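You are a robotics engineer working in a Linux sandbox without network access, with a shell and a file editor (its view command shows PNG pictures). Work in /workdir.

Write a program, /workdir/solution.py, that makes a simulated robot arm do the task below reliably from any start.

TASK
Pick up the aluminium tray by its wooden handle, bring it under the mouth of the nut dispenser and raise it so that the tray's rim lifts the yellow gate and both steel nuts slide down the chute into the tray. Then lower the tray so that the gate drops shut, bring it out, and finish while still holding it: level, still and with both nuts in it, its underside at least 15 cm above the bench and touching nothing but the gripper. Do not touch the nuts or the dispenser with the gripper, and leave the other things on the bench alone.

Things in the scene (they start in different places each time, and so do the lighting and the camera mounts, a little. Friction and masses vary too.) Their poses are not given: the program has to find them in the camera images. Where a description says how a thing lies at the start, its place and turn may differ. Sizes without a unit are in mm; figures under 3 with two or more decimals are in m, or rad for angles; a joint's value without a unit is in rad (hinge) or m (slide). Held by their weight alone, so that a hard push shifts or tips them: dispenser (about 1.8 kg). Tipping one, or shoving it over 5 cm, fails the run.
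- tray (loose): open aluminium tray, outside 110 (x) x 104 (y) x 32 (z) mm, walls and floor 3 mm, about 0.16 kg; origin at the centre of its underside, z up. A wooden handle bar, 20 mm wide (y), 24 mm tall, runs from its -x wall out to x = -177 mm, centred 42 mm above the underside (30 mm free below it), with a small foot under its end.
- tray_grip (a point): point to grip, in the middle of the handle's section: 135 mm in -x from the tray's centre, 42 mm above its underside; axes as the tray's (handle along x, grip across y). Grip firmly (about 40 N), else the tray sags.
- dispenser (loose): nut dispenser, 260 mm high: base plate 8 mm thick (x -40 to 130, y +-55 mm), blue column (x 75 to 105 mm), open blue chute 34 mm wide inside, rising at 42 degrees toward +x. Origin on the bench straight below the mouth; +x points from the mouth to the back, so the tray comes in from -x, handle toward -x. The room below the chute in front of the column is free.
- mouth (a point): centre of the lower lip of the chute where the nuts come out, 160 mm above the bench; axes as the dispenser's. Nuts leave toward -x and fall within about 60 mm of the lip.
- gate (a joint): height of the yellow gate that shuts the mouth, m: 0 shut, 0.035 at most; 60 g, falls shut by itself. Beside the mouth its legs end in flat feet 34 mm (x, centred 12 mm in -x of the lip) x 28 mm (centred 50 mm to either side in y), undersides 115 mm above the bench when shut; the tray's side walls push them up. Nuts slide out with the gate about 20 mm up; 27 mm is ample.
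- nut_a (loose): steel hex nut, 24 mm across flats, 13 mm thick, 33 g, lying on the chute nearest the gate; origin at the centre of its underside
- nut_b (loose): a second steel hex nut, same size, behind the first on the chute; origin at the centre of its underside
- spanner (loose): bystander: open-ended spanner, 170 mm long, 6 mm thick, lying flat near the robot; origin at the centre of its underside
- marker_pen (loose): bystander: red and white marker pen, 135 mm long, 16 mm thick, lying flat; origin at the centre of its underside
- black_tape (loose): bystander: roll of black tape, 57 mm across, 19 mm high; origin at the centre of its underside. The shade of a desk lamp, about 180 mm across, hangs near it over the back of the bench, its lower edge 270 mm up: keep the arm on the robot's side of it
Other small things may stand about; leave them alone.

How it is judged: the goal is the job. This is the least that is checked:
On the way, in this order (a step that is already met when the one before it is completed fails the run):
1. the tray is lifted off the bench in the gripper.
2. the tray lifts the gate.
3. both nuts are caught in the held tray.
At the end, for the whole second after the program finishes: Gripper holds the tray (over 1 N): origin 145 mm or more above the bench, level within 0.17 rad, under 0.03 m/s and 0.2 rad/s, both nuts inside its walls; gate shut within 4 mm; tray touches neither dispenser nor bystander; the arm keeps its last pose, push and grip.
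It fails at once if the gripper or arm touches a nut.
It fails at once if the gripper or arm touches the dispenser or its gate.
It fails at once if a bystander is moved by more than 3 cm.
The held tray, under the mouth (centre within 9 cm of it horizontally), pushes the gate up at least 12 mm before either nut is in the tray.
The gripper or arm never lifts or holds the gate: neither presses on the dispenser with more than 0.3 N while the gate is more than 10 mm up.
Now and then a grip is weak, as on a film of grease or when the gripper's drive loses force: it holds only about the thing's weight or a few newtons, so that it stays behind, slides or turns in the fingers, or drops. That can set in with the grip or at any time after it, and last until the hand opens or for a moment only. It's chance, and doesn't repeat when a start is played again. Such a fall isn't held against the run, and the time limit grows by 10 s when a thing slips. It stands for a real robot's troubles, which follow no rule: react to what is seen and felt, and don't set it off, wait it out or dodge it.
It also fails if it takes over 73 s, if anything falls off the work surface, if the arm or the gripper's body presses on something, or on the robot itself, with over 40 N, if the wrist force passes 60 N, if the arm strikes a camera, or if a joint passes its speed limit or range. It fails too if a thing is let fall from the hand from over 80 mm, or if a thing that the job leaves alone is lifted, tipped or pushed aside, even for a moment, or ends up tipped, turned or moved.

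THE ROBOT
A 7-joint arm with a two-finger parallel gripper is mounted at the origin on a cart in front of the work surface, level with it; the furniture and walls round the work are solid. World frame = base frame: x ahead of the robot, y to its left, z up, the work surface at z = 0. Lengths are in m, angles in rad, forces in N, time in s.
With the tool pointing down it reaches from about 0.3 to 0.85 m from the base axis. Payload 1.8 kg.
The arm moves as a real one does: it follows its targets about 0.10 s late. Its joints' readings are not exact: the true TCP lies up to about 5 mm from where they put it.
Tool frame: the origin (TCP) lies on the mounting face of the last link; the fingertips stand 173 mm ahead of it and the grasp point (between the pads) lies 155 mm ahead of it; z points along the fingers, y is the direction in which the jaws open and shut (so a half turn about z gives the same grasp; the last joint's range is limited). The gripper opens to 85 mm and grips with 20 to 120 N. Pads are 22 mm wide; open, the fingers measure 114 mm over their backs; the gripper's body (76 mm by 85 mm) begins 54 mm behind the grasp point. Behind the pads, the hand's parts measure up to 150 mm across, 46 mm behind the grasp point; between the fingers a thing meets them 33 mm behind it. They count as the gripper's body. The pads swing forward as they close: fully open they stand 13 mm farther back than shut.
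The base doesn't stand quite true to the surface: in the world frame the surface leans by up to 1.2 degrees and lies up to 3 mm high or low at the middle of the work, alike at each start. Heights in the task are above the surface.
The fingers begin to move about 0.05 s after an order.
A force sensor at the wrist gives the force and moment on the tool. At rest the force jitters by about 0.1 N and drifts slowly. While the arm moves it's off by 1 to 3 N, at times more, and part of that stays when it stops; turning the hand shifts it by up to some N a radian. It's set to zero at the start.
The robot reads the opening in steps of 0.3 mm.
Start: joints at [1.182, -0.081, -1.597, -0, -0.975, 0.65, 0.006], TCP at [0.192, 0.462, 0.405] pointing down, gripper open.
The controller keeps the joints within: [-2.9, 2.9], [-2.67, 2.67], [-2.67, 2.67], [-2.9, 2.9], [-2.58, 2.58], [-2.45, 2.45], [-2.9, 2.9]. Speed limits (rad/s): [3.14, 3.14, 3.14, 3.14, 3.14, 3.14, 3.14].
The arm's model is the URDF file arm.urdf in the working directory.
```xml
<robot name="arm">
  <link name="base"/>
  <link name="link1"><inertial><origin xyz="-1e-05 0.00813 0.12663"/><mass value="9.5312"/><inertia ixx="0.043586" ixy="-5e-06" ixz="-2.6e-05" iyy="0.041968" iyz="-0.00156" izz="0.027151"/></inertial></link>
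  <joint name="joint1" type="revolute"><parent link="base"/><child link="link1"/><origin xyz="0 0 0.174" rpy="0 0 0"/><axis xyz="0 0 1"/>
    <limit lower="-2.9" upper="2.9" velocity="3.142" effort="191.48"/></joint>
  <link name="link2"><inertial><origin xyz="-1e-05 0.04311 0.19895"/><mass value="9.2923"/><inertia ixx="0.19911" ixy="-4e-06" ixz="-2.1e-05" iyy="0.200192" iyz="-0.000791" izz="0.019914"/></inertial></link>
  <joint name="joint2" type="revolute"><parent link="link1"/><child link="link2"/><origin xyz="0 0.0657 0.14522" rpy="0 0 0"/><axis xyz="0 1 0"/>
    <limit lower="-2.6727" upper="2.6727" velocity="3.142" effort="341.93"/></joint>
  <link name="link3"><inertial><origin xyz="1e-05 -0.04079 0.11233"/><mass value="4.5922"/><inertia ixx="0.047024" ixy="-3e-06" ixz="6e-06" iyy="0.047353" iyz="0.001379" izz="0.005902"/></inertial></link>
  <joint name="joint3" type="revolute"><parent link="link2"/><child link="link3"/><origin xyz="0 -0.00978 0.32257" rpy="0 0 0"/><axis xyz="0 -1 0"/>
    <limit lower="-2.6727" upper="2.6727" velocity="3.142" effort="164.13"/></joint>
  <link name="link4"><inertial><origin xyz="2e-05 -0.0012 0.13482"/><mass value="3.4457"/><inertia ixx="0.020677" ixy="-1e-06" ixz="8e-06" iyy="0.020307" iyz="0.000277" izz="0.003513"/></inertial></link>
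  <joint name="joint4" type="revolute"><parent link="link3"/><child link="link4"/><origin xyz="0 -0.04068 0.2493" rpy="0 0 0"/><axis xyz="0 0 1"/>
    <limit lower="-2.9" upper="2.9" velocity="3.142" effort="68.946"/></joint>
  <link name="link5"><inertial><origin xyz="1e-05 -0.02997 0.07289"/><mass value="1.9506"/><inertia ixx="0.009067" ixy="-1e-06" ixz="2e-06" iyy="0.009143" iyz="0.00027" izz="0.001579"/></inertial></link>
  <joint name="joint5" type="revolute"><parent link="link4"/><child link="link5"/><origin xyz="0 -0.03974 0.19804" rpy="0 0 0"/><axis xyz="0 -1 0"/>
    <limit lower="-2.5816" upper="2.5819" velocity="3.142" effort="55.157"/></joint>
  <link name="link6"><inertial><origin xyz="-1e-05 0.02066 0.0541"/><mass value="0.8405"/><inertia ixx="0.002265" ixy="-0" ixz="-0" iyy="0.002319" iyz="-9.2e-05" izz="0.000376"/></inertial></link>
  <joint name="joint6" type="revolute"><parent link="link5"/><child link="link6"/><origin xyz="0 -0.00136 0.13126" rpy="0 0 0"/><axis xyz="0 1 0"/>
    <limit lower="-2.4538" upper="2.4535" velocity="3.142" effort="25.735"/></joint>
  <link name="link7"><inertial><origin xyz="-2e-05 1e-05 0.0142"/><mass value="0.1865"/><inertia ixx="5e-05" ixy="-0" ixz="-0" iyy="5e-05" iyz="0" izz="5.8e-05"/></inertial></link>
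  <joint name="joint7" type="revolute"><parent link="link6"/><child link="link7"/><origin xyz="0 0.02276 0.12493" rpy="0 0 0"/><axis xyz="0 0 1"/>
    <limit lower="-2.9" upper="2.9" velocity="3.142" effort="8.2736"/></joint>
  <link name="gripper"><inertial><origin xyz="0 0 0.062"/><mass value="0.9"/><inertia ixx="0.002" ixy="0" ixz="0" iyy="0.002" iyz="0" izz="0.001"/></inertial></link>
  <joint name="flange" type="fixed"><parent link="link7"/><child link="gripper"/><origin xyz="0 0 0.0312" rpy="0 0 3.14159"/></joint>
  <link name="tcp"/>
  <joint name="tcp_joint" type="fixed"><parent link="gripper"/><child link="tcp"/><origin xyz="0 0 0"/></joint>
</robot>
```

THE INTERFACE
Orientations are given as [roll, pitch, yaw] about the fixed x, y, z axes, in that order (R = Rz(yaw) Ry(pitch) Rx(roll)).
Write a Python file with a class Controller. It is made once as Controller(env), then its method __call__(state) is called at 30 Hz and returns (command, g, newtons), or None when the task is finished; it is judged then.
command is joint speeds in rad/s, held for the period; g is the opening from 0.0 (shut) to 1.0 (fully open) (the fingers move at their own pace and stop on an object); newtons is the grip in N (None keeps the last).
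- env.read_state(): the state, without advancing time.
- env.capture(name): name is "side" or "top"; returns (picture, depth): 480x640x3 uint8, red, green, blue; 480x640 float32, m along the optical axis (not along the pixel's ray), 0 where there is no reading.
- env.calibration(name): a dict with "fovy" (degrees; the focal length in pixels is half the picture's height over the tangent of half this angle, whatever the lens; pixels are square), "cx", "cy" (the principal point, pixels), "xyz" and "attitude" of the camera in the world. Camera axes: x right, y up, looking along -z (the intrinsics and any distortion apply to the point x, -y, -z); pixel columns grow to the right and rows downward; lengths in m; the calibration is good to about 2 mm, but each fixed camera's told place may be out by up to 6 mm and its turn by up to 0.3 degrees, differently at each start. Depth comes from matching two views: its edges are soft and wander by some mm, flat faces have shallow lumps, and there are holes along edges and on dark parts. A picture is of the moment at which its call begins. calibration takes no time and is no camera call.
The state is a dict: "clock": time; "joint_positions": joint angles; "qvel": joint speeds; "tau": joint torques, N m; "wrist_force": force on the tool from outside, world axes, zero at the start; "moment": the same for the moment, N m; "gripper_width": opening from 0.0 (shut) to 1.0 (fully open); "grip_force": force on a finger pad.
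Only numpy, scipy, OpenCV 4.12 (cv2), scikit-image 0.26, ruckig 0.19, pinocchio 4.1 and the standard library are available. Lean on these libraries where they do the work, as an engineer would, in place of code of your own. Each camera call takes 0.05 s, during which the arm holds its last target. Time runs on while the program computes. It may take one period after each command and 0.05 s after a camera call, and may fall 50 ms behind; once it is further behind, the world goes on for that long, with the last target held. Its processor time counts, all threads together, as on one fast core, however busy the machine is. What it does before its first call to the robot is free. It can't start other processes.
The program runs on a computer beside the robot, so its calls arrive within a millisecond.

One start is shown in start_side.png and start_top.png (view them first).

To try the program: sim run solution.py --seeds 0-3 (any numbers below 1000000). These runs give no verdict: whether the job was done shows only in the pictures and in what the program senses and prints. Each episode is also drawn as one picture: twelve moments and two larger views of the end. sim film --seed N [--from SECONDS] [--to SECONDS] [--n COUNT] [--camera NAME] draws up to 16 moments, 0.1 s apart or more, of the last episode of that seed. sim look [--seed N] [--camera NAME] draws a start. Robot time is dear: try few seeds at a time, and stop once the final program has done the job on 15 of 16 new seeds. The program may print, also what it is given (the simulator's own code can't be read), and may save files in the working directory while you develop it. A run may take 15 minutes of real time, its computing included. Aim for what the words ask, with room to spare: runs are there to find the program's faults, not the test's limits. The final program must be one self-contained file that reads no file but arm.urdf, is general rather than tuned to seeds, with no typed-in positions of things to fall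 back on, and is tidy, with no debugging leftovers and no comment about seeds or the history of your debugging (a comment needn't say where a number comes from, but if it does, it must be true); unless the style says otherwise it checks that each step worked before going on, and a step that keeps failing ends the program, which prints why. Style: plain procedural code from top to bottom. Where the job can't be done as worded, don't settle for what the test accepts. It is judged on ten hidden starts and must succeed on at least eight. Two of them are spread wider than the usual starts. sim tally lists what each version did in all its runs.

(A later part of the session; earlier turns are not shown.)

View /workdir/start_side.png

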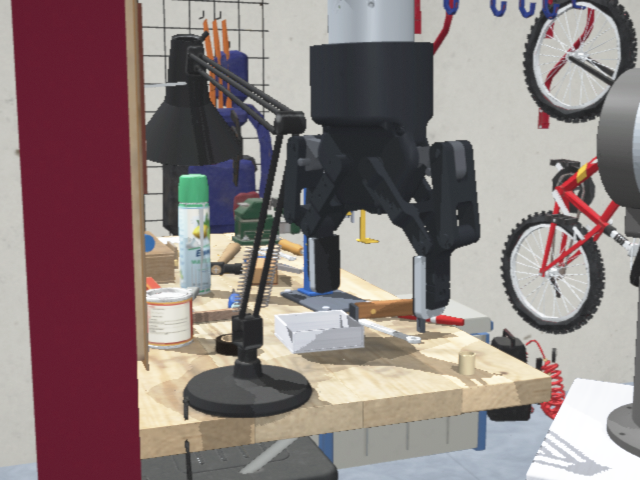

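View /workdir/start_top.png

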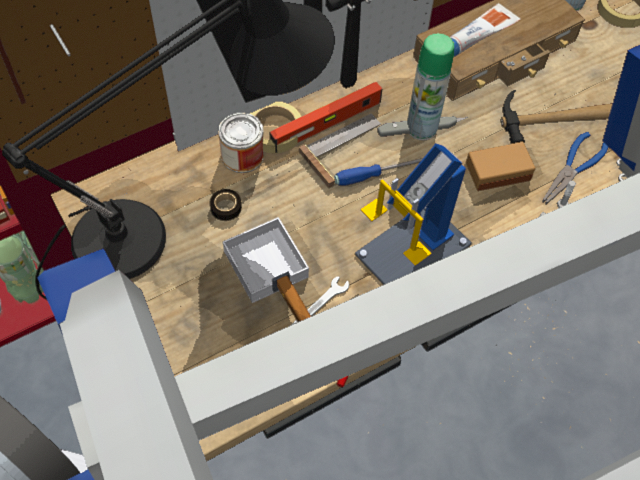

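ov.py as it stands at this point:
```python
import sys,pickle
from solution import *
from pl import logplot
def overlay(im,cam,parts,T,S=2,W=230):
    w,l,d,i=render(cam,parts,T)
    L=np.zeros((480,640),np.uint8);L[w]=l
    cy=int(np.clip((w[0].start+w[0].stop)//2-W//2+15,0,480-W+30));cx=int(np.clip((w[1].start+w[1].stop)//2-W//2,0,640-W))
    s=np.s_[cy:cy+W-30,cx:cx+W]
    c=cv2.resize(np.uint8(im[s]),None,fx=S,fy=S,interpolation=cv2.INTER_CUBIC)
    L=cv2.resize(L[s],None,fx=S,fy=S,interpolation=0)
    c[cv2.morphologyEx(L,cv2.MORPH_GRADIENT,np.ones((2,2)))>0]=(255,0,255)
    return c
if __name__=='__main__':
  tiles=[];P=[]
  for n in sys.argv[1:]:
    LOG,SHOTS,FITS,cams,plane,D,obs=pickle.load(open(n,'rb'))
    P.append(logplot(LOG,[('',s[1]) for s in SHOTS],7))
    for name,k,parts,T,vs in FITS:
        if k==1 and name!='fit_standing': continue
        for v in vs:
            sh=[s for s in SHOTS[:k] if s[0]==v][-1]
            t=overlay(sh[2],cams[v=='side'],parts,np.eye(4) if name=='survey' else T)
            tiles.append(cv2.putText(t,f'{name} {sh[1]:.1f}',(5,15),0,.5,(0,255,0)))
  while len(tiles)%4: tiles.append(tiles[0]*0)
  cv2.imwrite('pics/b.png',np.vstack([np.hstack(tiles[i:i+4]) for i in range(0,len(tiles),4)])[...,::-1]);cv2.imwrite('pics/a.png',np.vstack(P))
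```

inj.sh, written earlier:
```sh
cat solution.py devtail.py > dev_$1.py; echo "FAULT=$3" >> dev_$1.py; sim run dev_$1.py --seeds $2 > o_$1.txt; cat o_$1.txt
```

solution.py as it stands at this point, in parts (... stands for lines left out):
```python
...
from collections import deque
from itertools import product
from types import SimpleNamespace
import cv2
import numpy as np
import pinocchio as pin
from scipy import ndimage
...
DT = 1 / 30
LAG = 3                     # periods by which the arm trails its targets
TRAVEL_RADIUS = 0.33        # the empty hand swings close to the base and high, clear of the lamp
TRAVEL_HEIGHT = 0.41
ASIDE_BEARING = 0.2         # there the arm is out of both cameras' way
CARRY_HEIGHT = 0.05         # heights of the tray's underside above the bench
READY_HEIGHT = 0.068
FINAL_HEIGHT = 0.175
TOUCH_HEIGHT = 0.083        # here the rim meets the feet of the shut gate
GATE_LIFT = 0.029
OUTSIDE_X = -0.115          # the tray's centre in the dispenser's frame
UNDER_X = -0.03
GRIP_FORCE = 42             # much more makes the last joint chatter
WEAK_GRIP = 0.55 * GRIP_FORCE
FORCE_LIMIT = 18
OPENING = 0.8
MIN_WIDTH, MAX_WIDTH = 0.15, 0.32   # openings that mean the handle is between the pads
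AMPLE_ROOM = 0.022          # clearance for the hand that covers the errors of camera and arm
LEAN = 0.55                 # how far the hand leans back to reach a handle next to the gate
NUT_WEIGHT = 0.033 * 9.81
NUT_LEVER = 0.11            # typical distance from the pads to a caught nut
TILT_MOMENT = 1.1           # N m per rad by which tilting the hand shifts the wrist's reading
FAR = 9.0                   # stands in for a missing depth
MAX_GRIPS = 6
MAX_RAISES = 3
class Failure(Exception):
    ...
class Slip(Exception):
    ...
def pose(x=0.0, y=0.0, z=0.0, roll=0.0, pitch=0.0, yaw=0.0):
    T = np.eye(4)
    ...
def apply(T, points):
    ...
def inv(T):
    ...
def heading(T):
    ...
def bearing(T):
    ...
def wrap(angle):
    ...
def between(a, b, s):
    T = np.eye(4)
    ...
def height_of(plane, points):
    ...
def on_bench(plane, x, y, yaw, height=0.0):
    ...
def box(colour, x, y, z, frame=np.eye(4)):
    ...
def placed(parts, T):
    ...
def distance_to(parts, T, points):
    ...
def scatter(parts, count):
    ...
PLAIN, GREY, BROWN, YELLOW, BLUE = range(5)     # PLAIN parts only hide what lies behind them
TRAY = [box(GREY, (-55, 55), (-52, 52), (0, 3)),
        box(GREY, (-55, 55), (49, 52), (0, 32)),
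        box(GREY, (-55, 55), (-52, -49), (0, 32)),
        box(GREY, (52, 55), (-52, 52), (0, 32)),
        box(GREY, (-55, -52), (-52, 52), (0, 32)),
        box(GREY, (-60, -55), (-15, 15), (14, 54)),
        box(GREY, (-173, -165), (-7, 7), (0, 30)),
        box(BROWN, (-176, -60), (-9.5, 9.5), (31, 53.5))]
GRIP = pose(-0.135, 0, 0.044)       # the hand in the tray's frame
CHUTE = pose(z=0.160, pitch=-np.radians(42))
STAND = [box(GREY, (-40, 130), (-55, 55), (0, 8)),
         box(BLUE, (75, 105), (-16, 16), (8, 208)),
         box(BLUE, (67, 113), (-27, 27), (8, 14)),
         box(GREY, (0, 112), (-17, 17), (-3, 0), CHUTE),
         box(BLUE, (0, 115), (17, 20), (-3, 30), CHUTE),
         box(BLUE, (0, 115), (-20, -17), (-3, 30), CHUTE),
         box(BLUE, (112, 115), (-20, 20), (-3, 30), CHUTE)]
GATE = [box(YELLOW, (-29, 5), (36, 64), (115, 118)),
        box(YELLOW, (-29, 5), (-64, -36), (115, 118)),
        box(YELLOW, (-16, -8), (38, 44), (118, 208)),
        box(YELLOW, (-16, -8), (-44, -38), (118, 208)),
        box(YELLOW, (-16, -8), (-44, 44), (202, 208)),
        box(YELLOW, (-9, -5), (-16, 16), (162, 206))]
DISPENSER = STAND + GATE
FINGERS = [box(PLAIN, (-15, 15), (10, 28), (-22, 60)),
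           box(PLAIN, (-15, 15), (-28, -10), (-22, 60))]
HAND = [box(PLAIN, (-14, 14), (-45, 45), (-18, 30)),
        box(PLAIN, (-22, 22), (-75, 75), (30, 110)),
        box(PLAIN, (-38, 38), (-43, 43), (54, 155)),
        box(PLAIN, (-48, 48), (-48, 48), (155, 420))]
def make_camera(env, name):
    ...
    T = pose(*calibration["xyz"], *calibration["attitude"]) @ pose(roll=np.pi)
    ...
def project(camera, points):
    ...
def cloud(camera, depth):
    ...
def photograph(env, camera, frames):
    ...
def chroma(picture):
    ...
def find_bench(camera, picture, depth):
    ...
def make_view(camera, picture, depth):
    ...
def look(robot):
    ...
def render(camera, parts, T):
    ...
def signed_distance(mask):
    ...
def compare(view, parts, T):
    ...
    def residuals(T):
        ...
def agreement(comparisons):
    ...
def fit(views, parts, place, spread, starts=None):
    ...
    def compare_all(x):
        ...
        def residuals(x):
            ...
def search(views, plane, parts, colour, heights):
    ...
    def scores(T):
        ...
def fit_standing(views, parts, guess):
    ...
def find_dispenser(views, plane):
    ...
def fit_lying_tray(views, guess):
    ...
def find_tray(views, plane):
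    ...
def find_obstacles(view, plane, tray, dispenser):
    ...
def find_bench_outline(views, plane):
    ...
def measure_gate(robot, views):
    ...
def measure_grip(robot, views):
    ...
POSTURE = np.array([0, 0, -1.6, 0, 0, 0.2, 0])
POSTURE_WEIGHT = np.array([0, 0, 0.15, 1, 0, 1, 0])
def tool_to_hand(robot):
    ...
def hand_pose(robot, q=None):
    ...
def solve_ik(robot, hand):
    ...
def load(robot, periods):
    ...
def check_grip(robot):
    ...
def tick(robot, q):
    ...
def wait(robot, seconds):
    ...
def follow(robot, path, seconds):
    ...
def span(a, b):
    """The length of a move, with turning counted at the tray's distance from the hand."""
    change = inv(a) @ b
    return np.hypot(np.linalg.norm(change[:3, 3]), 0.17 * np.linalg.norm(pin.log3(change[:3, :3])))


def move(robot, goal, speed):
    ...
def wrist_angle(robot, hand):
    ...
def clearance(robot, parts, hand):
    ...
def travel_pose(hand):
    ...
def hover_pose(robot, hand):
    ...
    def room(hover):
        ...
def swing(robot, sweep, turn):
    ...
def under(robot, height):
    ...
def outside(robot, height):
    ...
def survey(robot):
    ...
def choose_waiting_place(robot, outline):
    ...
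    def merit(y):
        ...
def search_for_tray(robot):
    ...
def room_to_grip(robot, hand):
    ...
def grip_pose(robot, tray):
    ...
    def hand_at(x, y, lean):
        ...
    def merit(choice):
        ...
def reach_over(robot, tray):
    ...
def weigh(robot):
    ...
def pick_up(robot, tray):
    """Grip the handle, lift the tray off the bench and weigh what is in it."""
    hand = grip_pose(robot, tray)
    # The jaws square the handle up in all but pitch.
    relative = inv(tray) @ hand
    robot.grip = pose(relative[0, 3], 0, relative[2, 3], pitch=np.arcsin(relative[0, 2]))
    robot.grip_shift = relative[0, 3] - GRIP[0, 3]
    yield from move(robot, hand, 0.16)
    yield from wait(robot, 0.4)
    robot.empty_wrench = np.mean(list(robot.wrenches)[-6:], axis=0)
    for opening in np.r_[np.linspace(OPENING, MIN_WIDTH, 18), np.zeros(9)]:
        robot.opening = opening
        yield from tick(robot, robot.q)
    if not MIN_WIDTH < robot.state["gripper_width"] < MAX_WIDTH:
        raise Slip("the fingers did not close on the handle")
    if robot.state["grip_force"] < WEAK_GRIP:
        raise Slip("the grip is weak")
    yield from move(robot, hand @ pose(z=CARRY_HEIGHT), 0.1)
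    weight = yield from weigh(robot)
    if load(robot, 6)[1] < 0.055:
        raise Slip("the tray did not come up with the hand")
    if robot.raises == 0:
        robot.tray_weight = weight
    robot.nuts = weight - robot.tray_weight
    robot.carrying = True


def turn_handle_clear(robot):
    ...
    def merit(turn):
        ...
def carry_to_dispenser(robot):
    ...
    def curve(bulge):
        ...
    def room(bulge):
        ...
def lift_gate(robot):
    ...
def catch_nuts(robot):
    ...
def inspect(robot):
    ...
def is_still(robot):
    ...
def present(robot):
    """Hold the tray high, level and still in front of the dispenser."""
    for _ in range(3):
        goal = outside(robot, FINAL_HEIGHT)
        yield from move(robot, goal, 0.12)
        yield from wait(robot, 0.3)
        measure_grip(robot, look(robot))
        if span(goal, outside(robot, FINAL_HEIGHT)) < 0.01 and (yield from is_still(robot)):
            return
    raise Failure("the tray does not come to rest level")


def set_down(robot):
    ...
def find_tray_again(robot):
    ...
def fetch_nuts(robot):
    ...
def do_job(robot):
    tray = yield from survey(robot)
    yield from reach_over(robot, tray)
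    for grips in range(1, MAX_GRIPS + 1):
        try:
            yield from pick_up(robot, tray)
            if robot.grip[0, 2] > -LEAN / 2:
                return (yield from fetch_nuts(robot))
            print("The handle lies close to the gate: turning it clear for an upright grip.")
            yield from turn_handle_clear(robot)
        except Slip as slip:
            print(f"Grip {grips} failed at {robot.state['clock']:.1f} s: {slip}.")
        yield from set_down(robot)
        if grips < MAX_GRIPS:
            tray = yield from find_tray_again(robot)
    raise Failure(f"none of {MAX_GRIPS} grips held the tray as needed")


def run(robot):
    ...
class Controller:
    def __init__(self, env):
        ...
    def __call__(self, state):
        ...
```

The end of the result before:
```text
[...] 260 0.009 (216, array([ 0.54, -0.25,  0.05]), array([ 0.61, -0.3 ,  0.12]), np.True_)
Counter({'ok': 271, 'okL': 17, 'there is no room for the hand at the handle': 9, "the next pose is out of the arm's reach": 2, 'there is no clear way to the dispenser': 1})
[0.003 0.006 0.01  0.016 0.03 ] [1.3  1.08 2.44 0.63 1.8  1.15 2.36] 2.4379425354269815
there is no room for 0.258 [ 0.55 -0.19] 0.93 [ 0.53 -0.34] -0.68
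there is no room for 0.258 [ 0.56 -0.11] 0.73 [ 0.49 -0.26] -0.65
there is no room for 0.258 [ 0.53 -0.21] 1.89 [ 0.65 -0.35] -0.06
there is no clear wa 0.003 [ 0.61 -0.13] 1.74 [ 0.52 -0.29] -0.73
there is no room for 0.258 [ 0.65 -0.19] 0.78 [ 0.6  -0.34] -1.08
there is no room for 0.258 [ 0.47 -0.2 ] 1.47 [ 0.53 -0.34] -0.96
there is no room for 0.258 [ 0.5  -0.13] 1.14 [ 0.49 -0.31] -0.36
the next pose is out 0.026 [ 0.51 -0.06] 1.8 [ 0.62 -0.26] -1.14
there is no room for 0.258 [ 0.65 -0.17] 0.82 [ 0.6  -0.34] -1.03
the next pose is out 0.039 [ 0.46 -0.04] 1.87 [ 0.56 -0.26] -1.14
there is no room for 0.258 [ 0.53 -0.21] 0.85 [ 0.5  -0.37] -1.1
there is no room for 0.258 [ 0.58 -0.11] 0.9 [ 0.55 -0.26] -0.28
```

```bash
cd /workdir; cat > t5.py <<'E'
import pickle
from solution import *
L,S,F,cams,plane,D,obs=pickle.load(open('data/r12407.pkl','rb'));T=F[1][3]
static=obs[:-400];own=apply(inv(D),obs[-400:]);tp=scatter(TRAY,400)
def best(T,D,leans):
    r=SimpleNamespace(obstacles=np.vstack([static[::3],apply(D,own)]))
    return [max(room_to_grip(r,T@GRIP@pose(x,y,pitch=-l)) for x in(0,.02,.04,-.018) for y in(0,.008,-.008)) for l in leans]
leans=(0,.55,.8,1.0,-.45)
print(distance_to(DISPENSER,D,apply(T,tp)).min(),np.round(best(T,D,leans),3))
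def one(k):
    g=np.random.default_rng(k)
    while 1:
        T=on_bench(plane,g.uniform(.48,.64),g.uniform(-.19,0),g.uniform(.1,1.6));D=on_bench(plane,g.uniform(.5,.64),g.uniform(-.44,-.28),g.uniform(-1.05,-.1))
        if distance_to(DISPENSER,D,apply(T,tp)).min()>.015 and distance_to(TRAY,T,static).min()>.02 and distance_to(DISPENSER,D,static).min()>.02:break
    r=SimpleNamespace(obstacles=np.vstack([static[::3],apply(D,own)]))
    return best(T,D,leans) if room_to_grip(r,T@GRIP)<.022 else [.03]*5
from multiprocessing import Pool
R=np.array(Pool(4).map(one,range(1500)))
for c in([0],[0,1],[0,2],[0,3],[0,1,4],[0,2,4]): m=R[:,c].max(1);print(c,[(m<t).mean().round(4) for t in(.003,.01,.016)])
E
OMP_NUM_THREADS=1 python t5.py
```

```text
0.048121117759936556 [0.006 0.022 0.035 0.043 0.004]
[0] [np.float64(0.016), np.float64(0.024), np.float64(0.0307)]
[0, 1] [np.float64(0.0107), np.float64(0.0167), np.float64(0.02)]
[0, 2] [np.float64(0.0107), np.float64(0.0153), np.float64(0.02)]
[0, 3] [np.float64(0.008), np.float64(0.0127), np.float64(0.0187)]
[0, 1, 4] [np.float64(0.006), np.float64(0.01), np.float64(0.014)]
[0, 2, 4] [np.float64(0.006), np.float64(0.0093), np.float64(0.0147)]
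```

```bash
cd /workdir; bash inj.sh a 103 None; sim film --seed 103 --from 6.5 --to 19 --n 6 --camera side; cp pics/$(ls -t pics | head -1) pics/c.png; python ov.py data/r12407.pkl
```

View /workdir/pics/c.png

View /workdir/pics/a.png

```text
seed 103: ran (33.77 s, 1.27 s of it while the program computed)
  peaks (forces smoothed over 0.04 s; joint_speed as a share of its limit): {'wrist_N': 5.71, 'joint_speed': 0.56}
  printed:
      0.0 fit_standing [ 5.   0.2 64.2] 0.90
      0.0 fit_standing [  0.9  -3.  -49.5] 0.95
      0.0 fit_lying_tray [-0.4 -0.2  0.2  0.6  2.8 -4.3] 0.95
      2.1 survey [-1.2 -6.3  0.4] 0.86
      weigh 5.63 Fz -1.37 My 0.222 shift -0.018
    The handle lies close to the gate: turning it clear for an upright grip.
      15.6 fit_standing [-3.4 10.2 -6.8] 0.94
      15.6 fit_lying_tray [-0.1 -0.1 -0.5  3.5  7.6 -4.5] 0.94
      weigh 2.78 Fz -1.16 My 0.086 shift -0.000
      21.4 measure_grip [-7.5  6.5 -2.3 14. ] 0.90
      weigh 3.32 Fz -1.32 My 0.106 shift -0.000
      25.2 measure_gate [23.7] 0.72
      26.2 measure_gate [25.2] 0.72
      weigh 5.23 Fz -1.93 My 0.175 shift -0.000
      30.0 measure_grip [ 0.2  3.2  0.3 53.8] 0.92
      30.0 measure_gate [-0.1] 0.79
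      32.0 measure_grip [ 0.4 -1.   0.4 -4. ] 0.77
    Done: the tray is held up with the weight of 1.9 nuts in it; the gate is shut.
      hf [0.0, 0.0, 0.01, 0.0, 0.0, 0.0, 0.0, 0.0, 0.0, 0.0, 0.01, 0.03, 0.03, 0.04, 0.04, 0.06, 0.04, 0.06] [0.001 0.001 0.001 0.001 0.002 0.002 0.041]
    data/r12407.pkl D [ 0.558 -0.317] -0.2
seed 103 drawn, picture: /workdir/pics/film_31_103.png
1 run
picture: /workdir/pics/part_6_103.png
```

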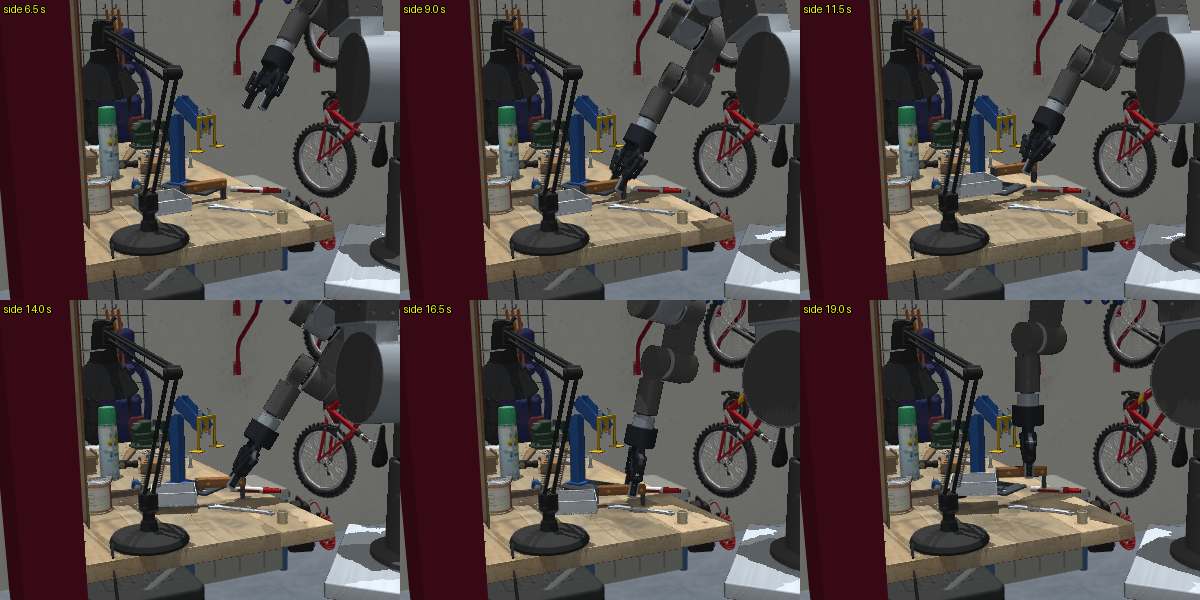

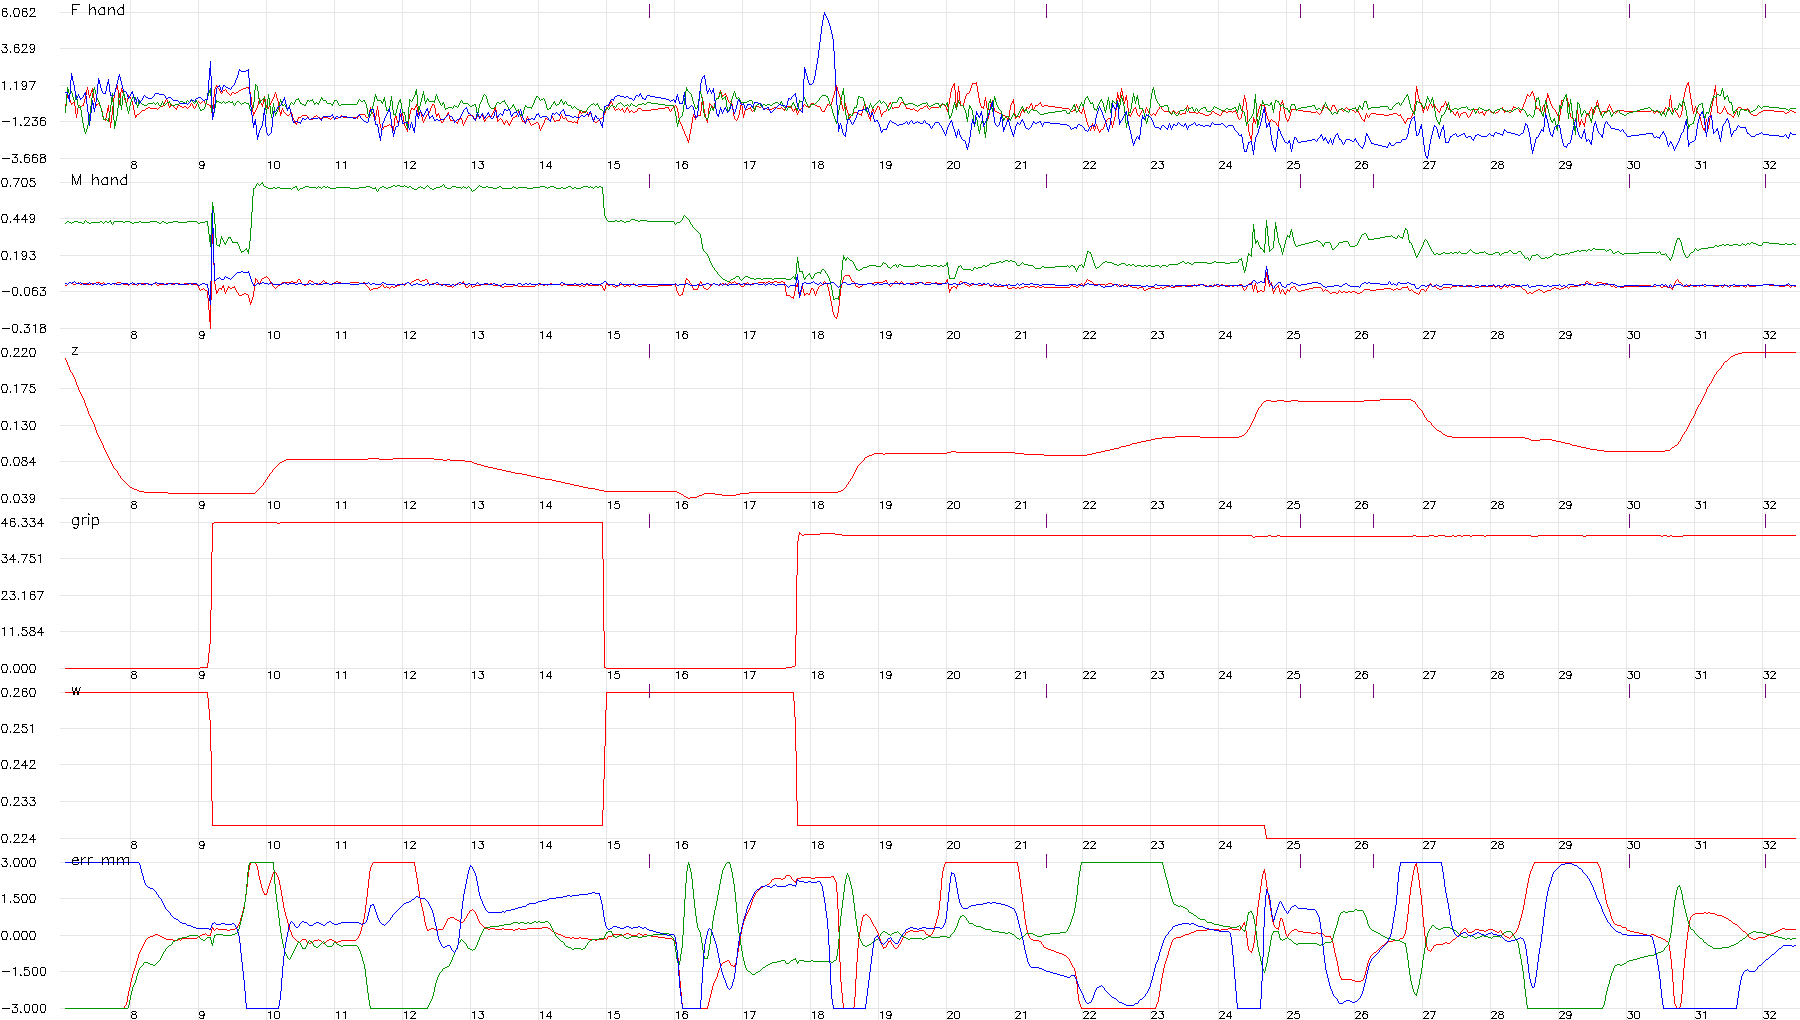

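```bash
cd /workdir; python - <<'E'
s=open('solution.py').read()
def rep(a,b):
    global s
    assert s.count(a)==1,a
    s=s.replace(a,b)
rep('''"""The length of a move, with turning counted at the tray's distance from the hand."""''','''"""The length of a move, with tilt counted at the wrist's distance and turn at the tray's."""''')
rep("np.hypot(np.linalg.norm(change[:3, 3]), 0.17 * np.linalg.norm(pin.log3(change[:3, :3])))","np.linalg.norm(np.r_[change[:3, 3], pin.log3(change[:3, :3]) * [0.35, 0.35, 0.17]])")
rep('''        goal = outside(robot, FINAL_HEIGHT)
        yield from move(robot, goal, 0.12)
''','''        yield from move(robot, outside(robot, FINAL_HEIGHT), 0.12)
''')
rep('''        if span(goal, outside(robot, FINAL_HEIGHT)) < 0.01 and (yield from is_still(robot)):
''','''        tray = inv(robot.dispenser) @ hand_pose(robot) @ inv(robot.grip)
        if tray[2, 3] > FINAL_HEIGHT - 0.01 and abs(tray[2, 0]) < 0.05 and (yield from is_still(robot)):
''')
rep("load(robot, 6)[1] < 0.055","load(robot, 6)[1] < 0.045")
rep("if robot.grip[0, 2] > -LEAN / 2:","if robot.grip[0, 2] > -LEAN / 2:        # the hand is upright")
open('solution.py','w').write(s)
E
awk 'length>120' solution.py; sim run solution.py --seeds 200-203; sim run solution.py --seeds 204-207
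cat > ends.py <<'E'
import cv2,numpy as np,glob,sys,os
T=[]
for s in range(int(sys.argv[1]),int(sys.argv[2])+1):
    a=cv2.imread(max(glob.glob(f'pics/film_*_{s}.png'),key=os.path.getmtime))[675:]
    t=cv2.resize(np.hstack([a[130:350,200:440],a[120:340,820:1080]]),None,fx=1.9,fy=1.9,interpolation=cv2.INTER_CUBIC)
    T.append(cv2.putText(t,str(s),(5,25),0,.8,(0,255,0),2))
cv2.imwrite('pics/a.png',np.vstack([np.hstack(T[i:i+2]) for i in range(0,len(T),2)]))
E
python ends.py 200 207
```

View /workdir/pics/a.png

```text
seed 200: ran (23.84 s, 1.21 s of it while the program computed)
  peaks (forces smoothed over 0.04 s; joint_speed as a share of its limit): {'wrist_N': 3.6, 'joint_speed': 0.43}
  printed:
    Done: the tray is held up with the weight of 2.1 nuts in it; the gate is shut.
seed 201: ran (24.3 s, 1.2 s of it while the program computed)
  peaks (forces smoothed over 0.04 s; joint_speed as a share of its limit): {'wrist_N': 3.29, 'joint_speed': 0.44}
  printed:
    Done: the tray is held up with the weight of 1.9 nuts in it; the gate is shut.
seed 202: ran (24.12 s, 1.22 s of it while the program computed)
  peaks (forces smoothed over 0.04 s; joint_speed as a share of its limit): {'wrist_N': 3.52, 'joint_speed': 0.43}
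  printed:
    Done: the tray is held up with the weight of 1.8 nuts in it; the gate is shut.
seed 203: ran (39.38 s, 1.42 s of it while the program computed)
  peaks (forces smoothed over 0.04 s; joint_speed as a share of its limit): {'wrist_N': 6.0, 'joint_speed': 0.44}
  printed:
    Grip 1 failed at 12.7 s: the hand no longer bears the tray's weight.
    Done: the tray is held up with the weight of 2.1 nuts in it; the gate is shut.
seed 200 drawn, picture: /workdir/pics/film_35_200.png
seed 201 drawn, picture: /workdir/pics/film_35_201.png
seed 202 drawn, picture: /workdir/pics/film_35_202.png
seed 203 drawn, picture: /workdir/pics/film_35_203.png
4 run
seed 204: ran (25.58 s, 1.22 s of it while the program computed)
  peaks (forces smoothed over 0.04 s; joint_speed as a share of its limit): {'wrist_N': 3.98, 'joint_speed': 0.43}
  printed:
    Done: the tray is held up with the weight of 2.0 nuts in it; the gate is shut.
seed 205: ran (23.8 s, 0.8 s of it while the program computed)
  peaks (forces smoothed over 0.04 s; joint_speed as a share of its limit): {'wrist_N': 3.57, 'joint_speed': 0.44}
  printed:
    Done: the tray is held up with the weight of 1.9 nuts in it; the gate is shut.
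seed 206: ran (23.87 s, 1.21 s of it while the program computed)
  peaks (forces smoothed over 0.04 s; joint_speed as a share of its limit): {'wrist_N': 3.85, 'joint_speed': 0.44}
  printed:
    Done: the tray is held up with the weight of 1.9 nuts in it; the gate is shut.
seed 207: ran (33.82 s, 1.56 s of it while the program computed)
  peaks (forces smoothed over 0.04 s; joint_speed as a share of its limit): {'wrist_N': 10.71, 'joint_speed': 0.44}
  printed:
    The handle lies close to the gate: turning it clear for an upright grip.
    Done: the tray is held up with the weight of 1.7 nuts in it; the gate is shut.
seed 204 drawn, picture: /workdir/pics/film_39_204.png
seed 205 drawn, picture: /workdir/pics/film_39_205.png
seed 206 drawn, picture: /workdir/pics/film_39_206.png
seed 207 drawn, picture: /workdir/pics/film_39_207.png
4 run
```

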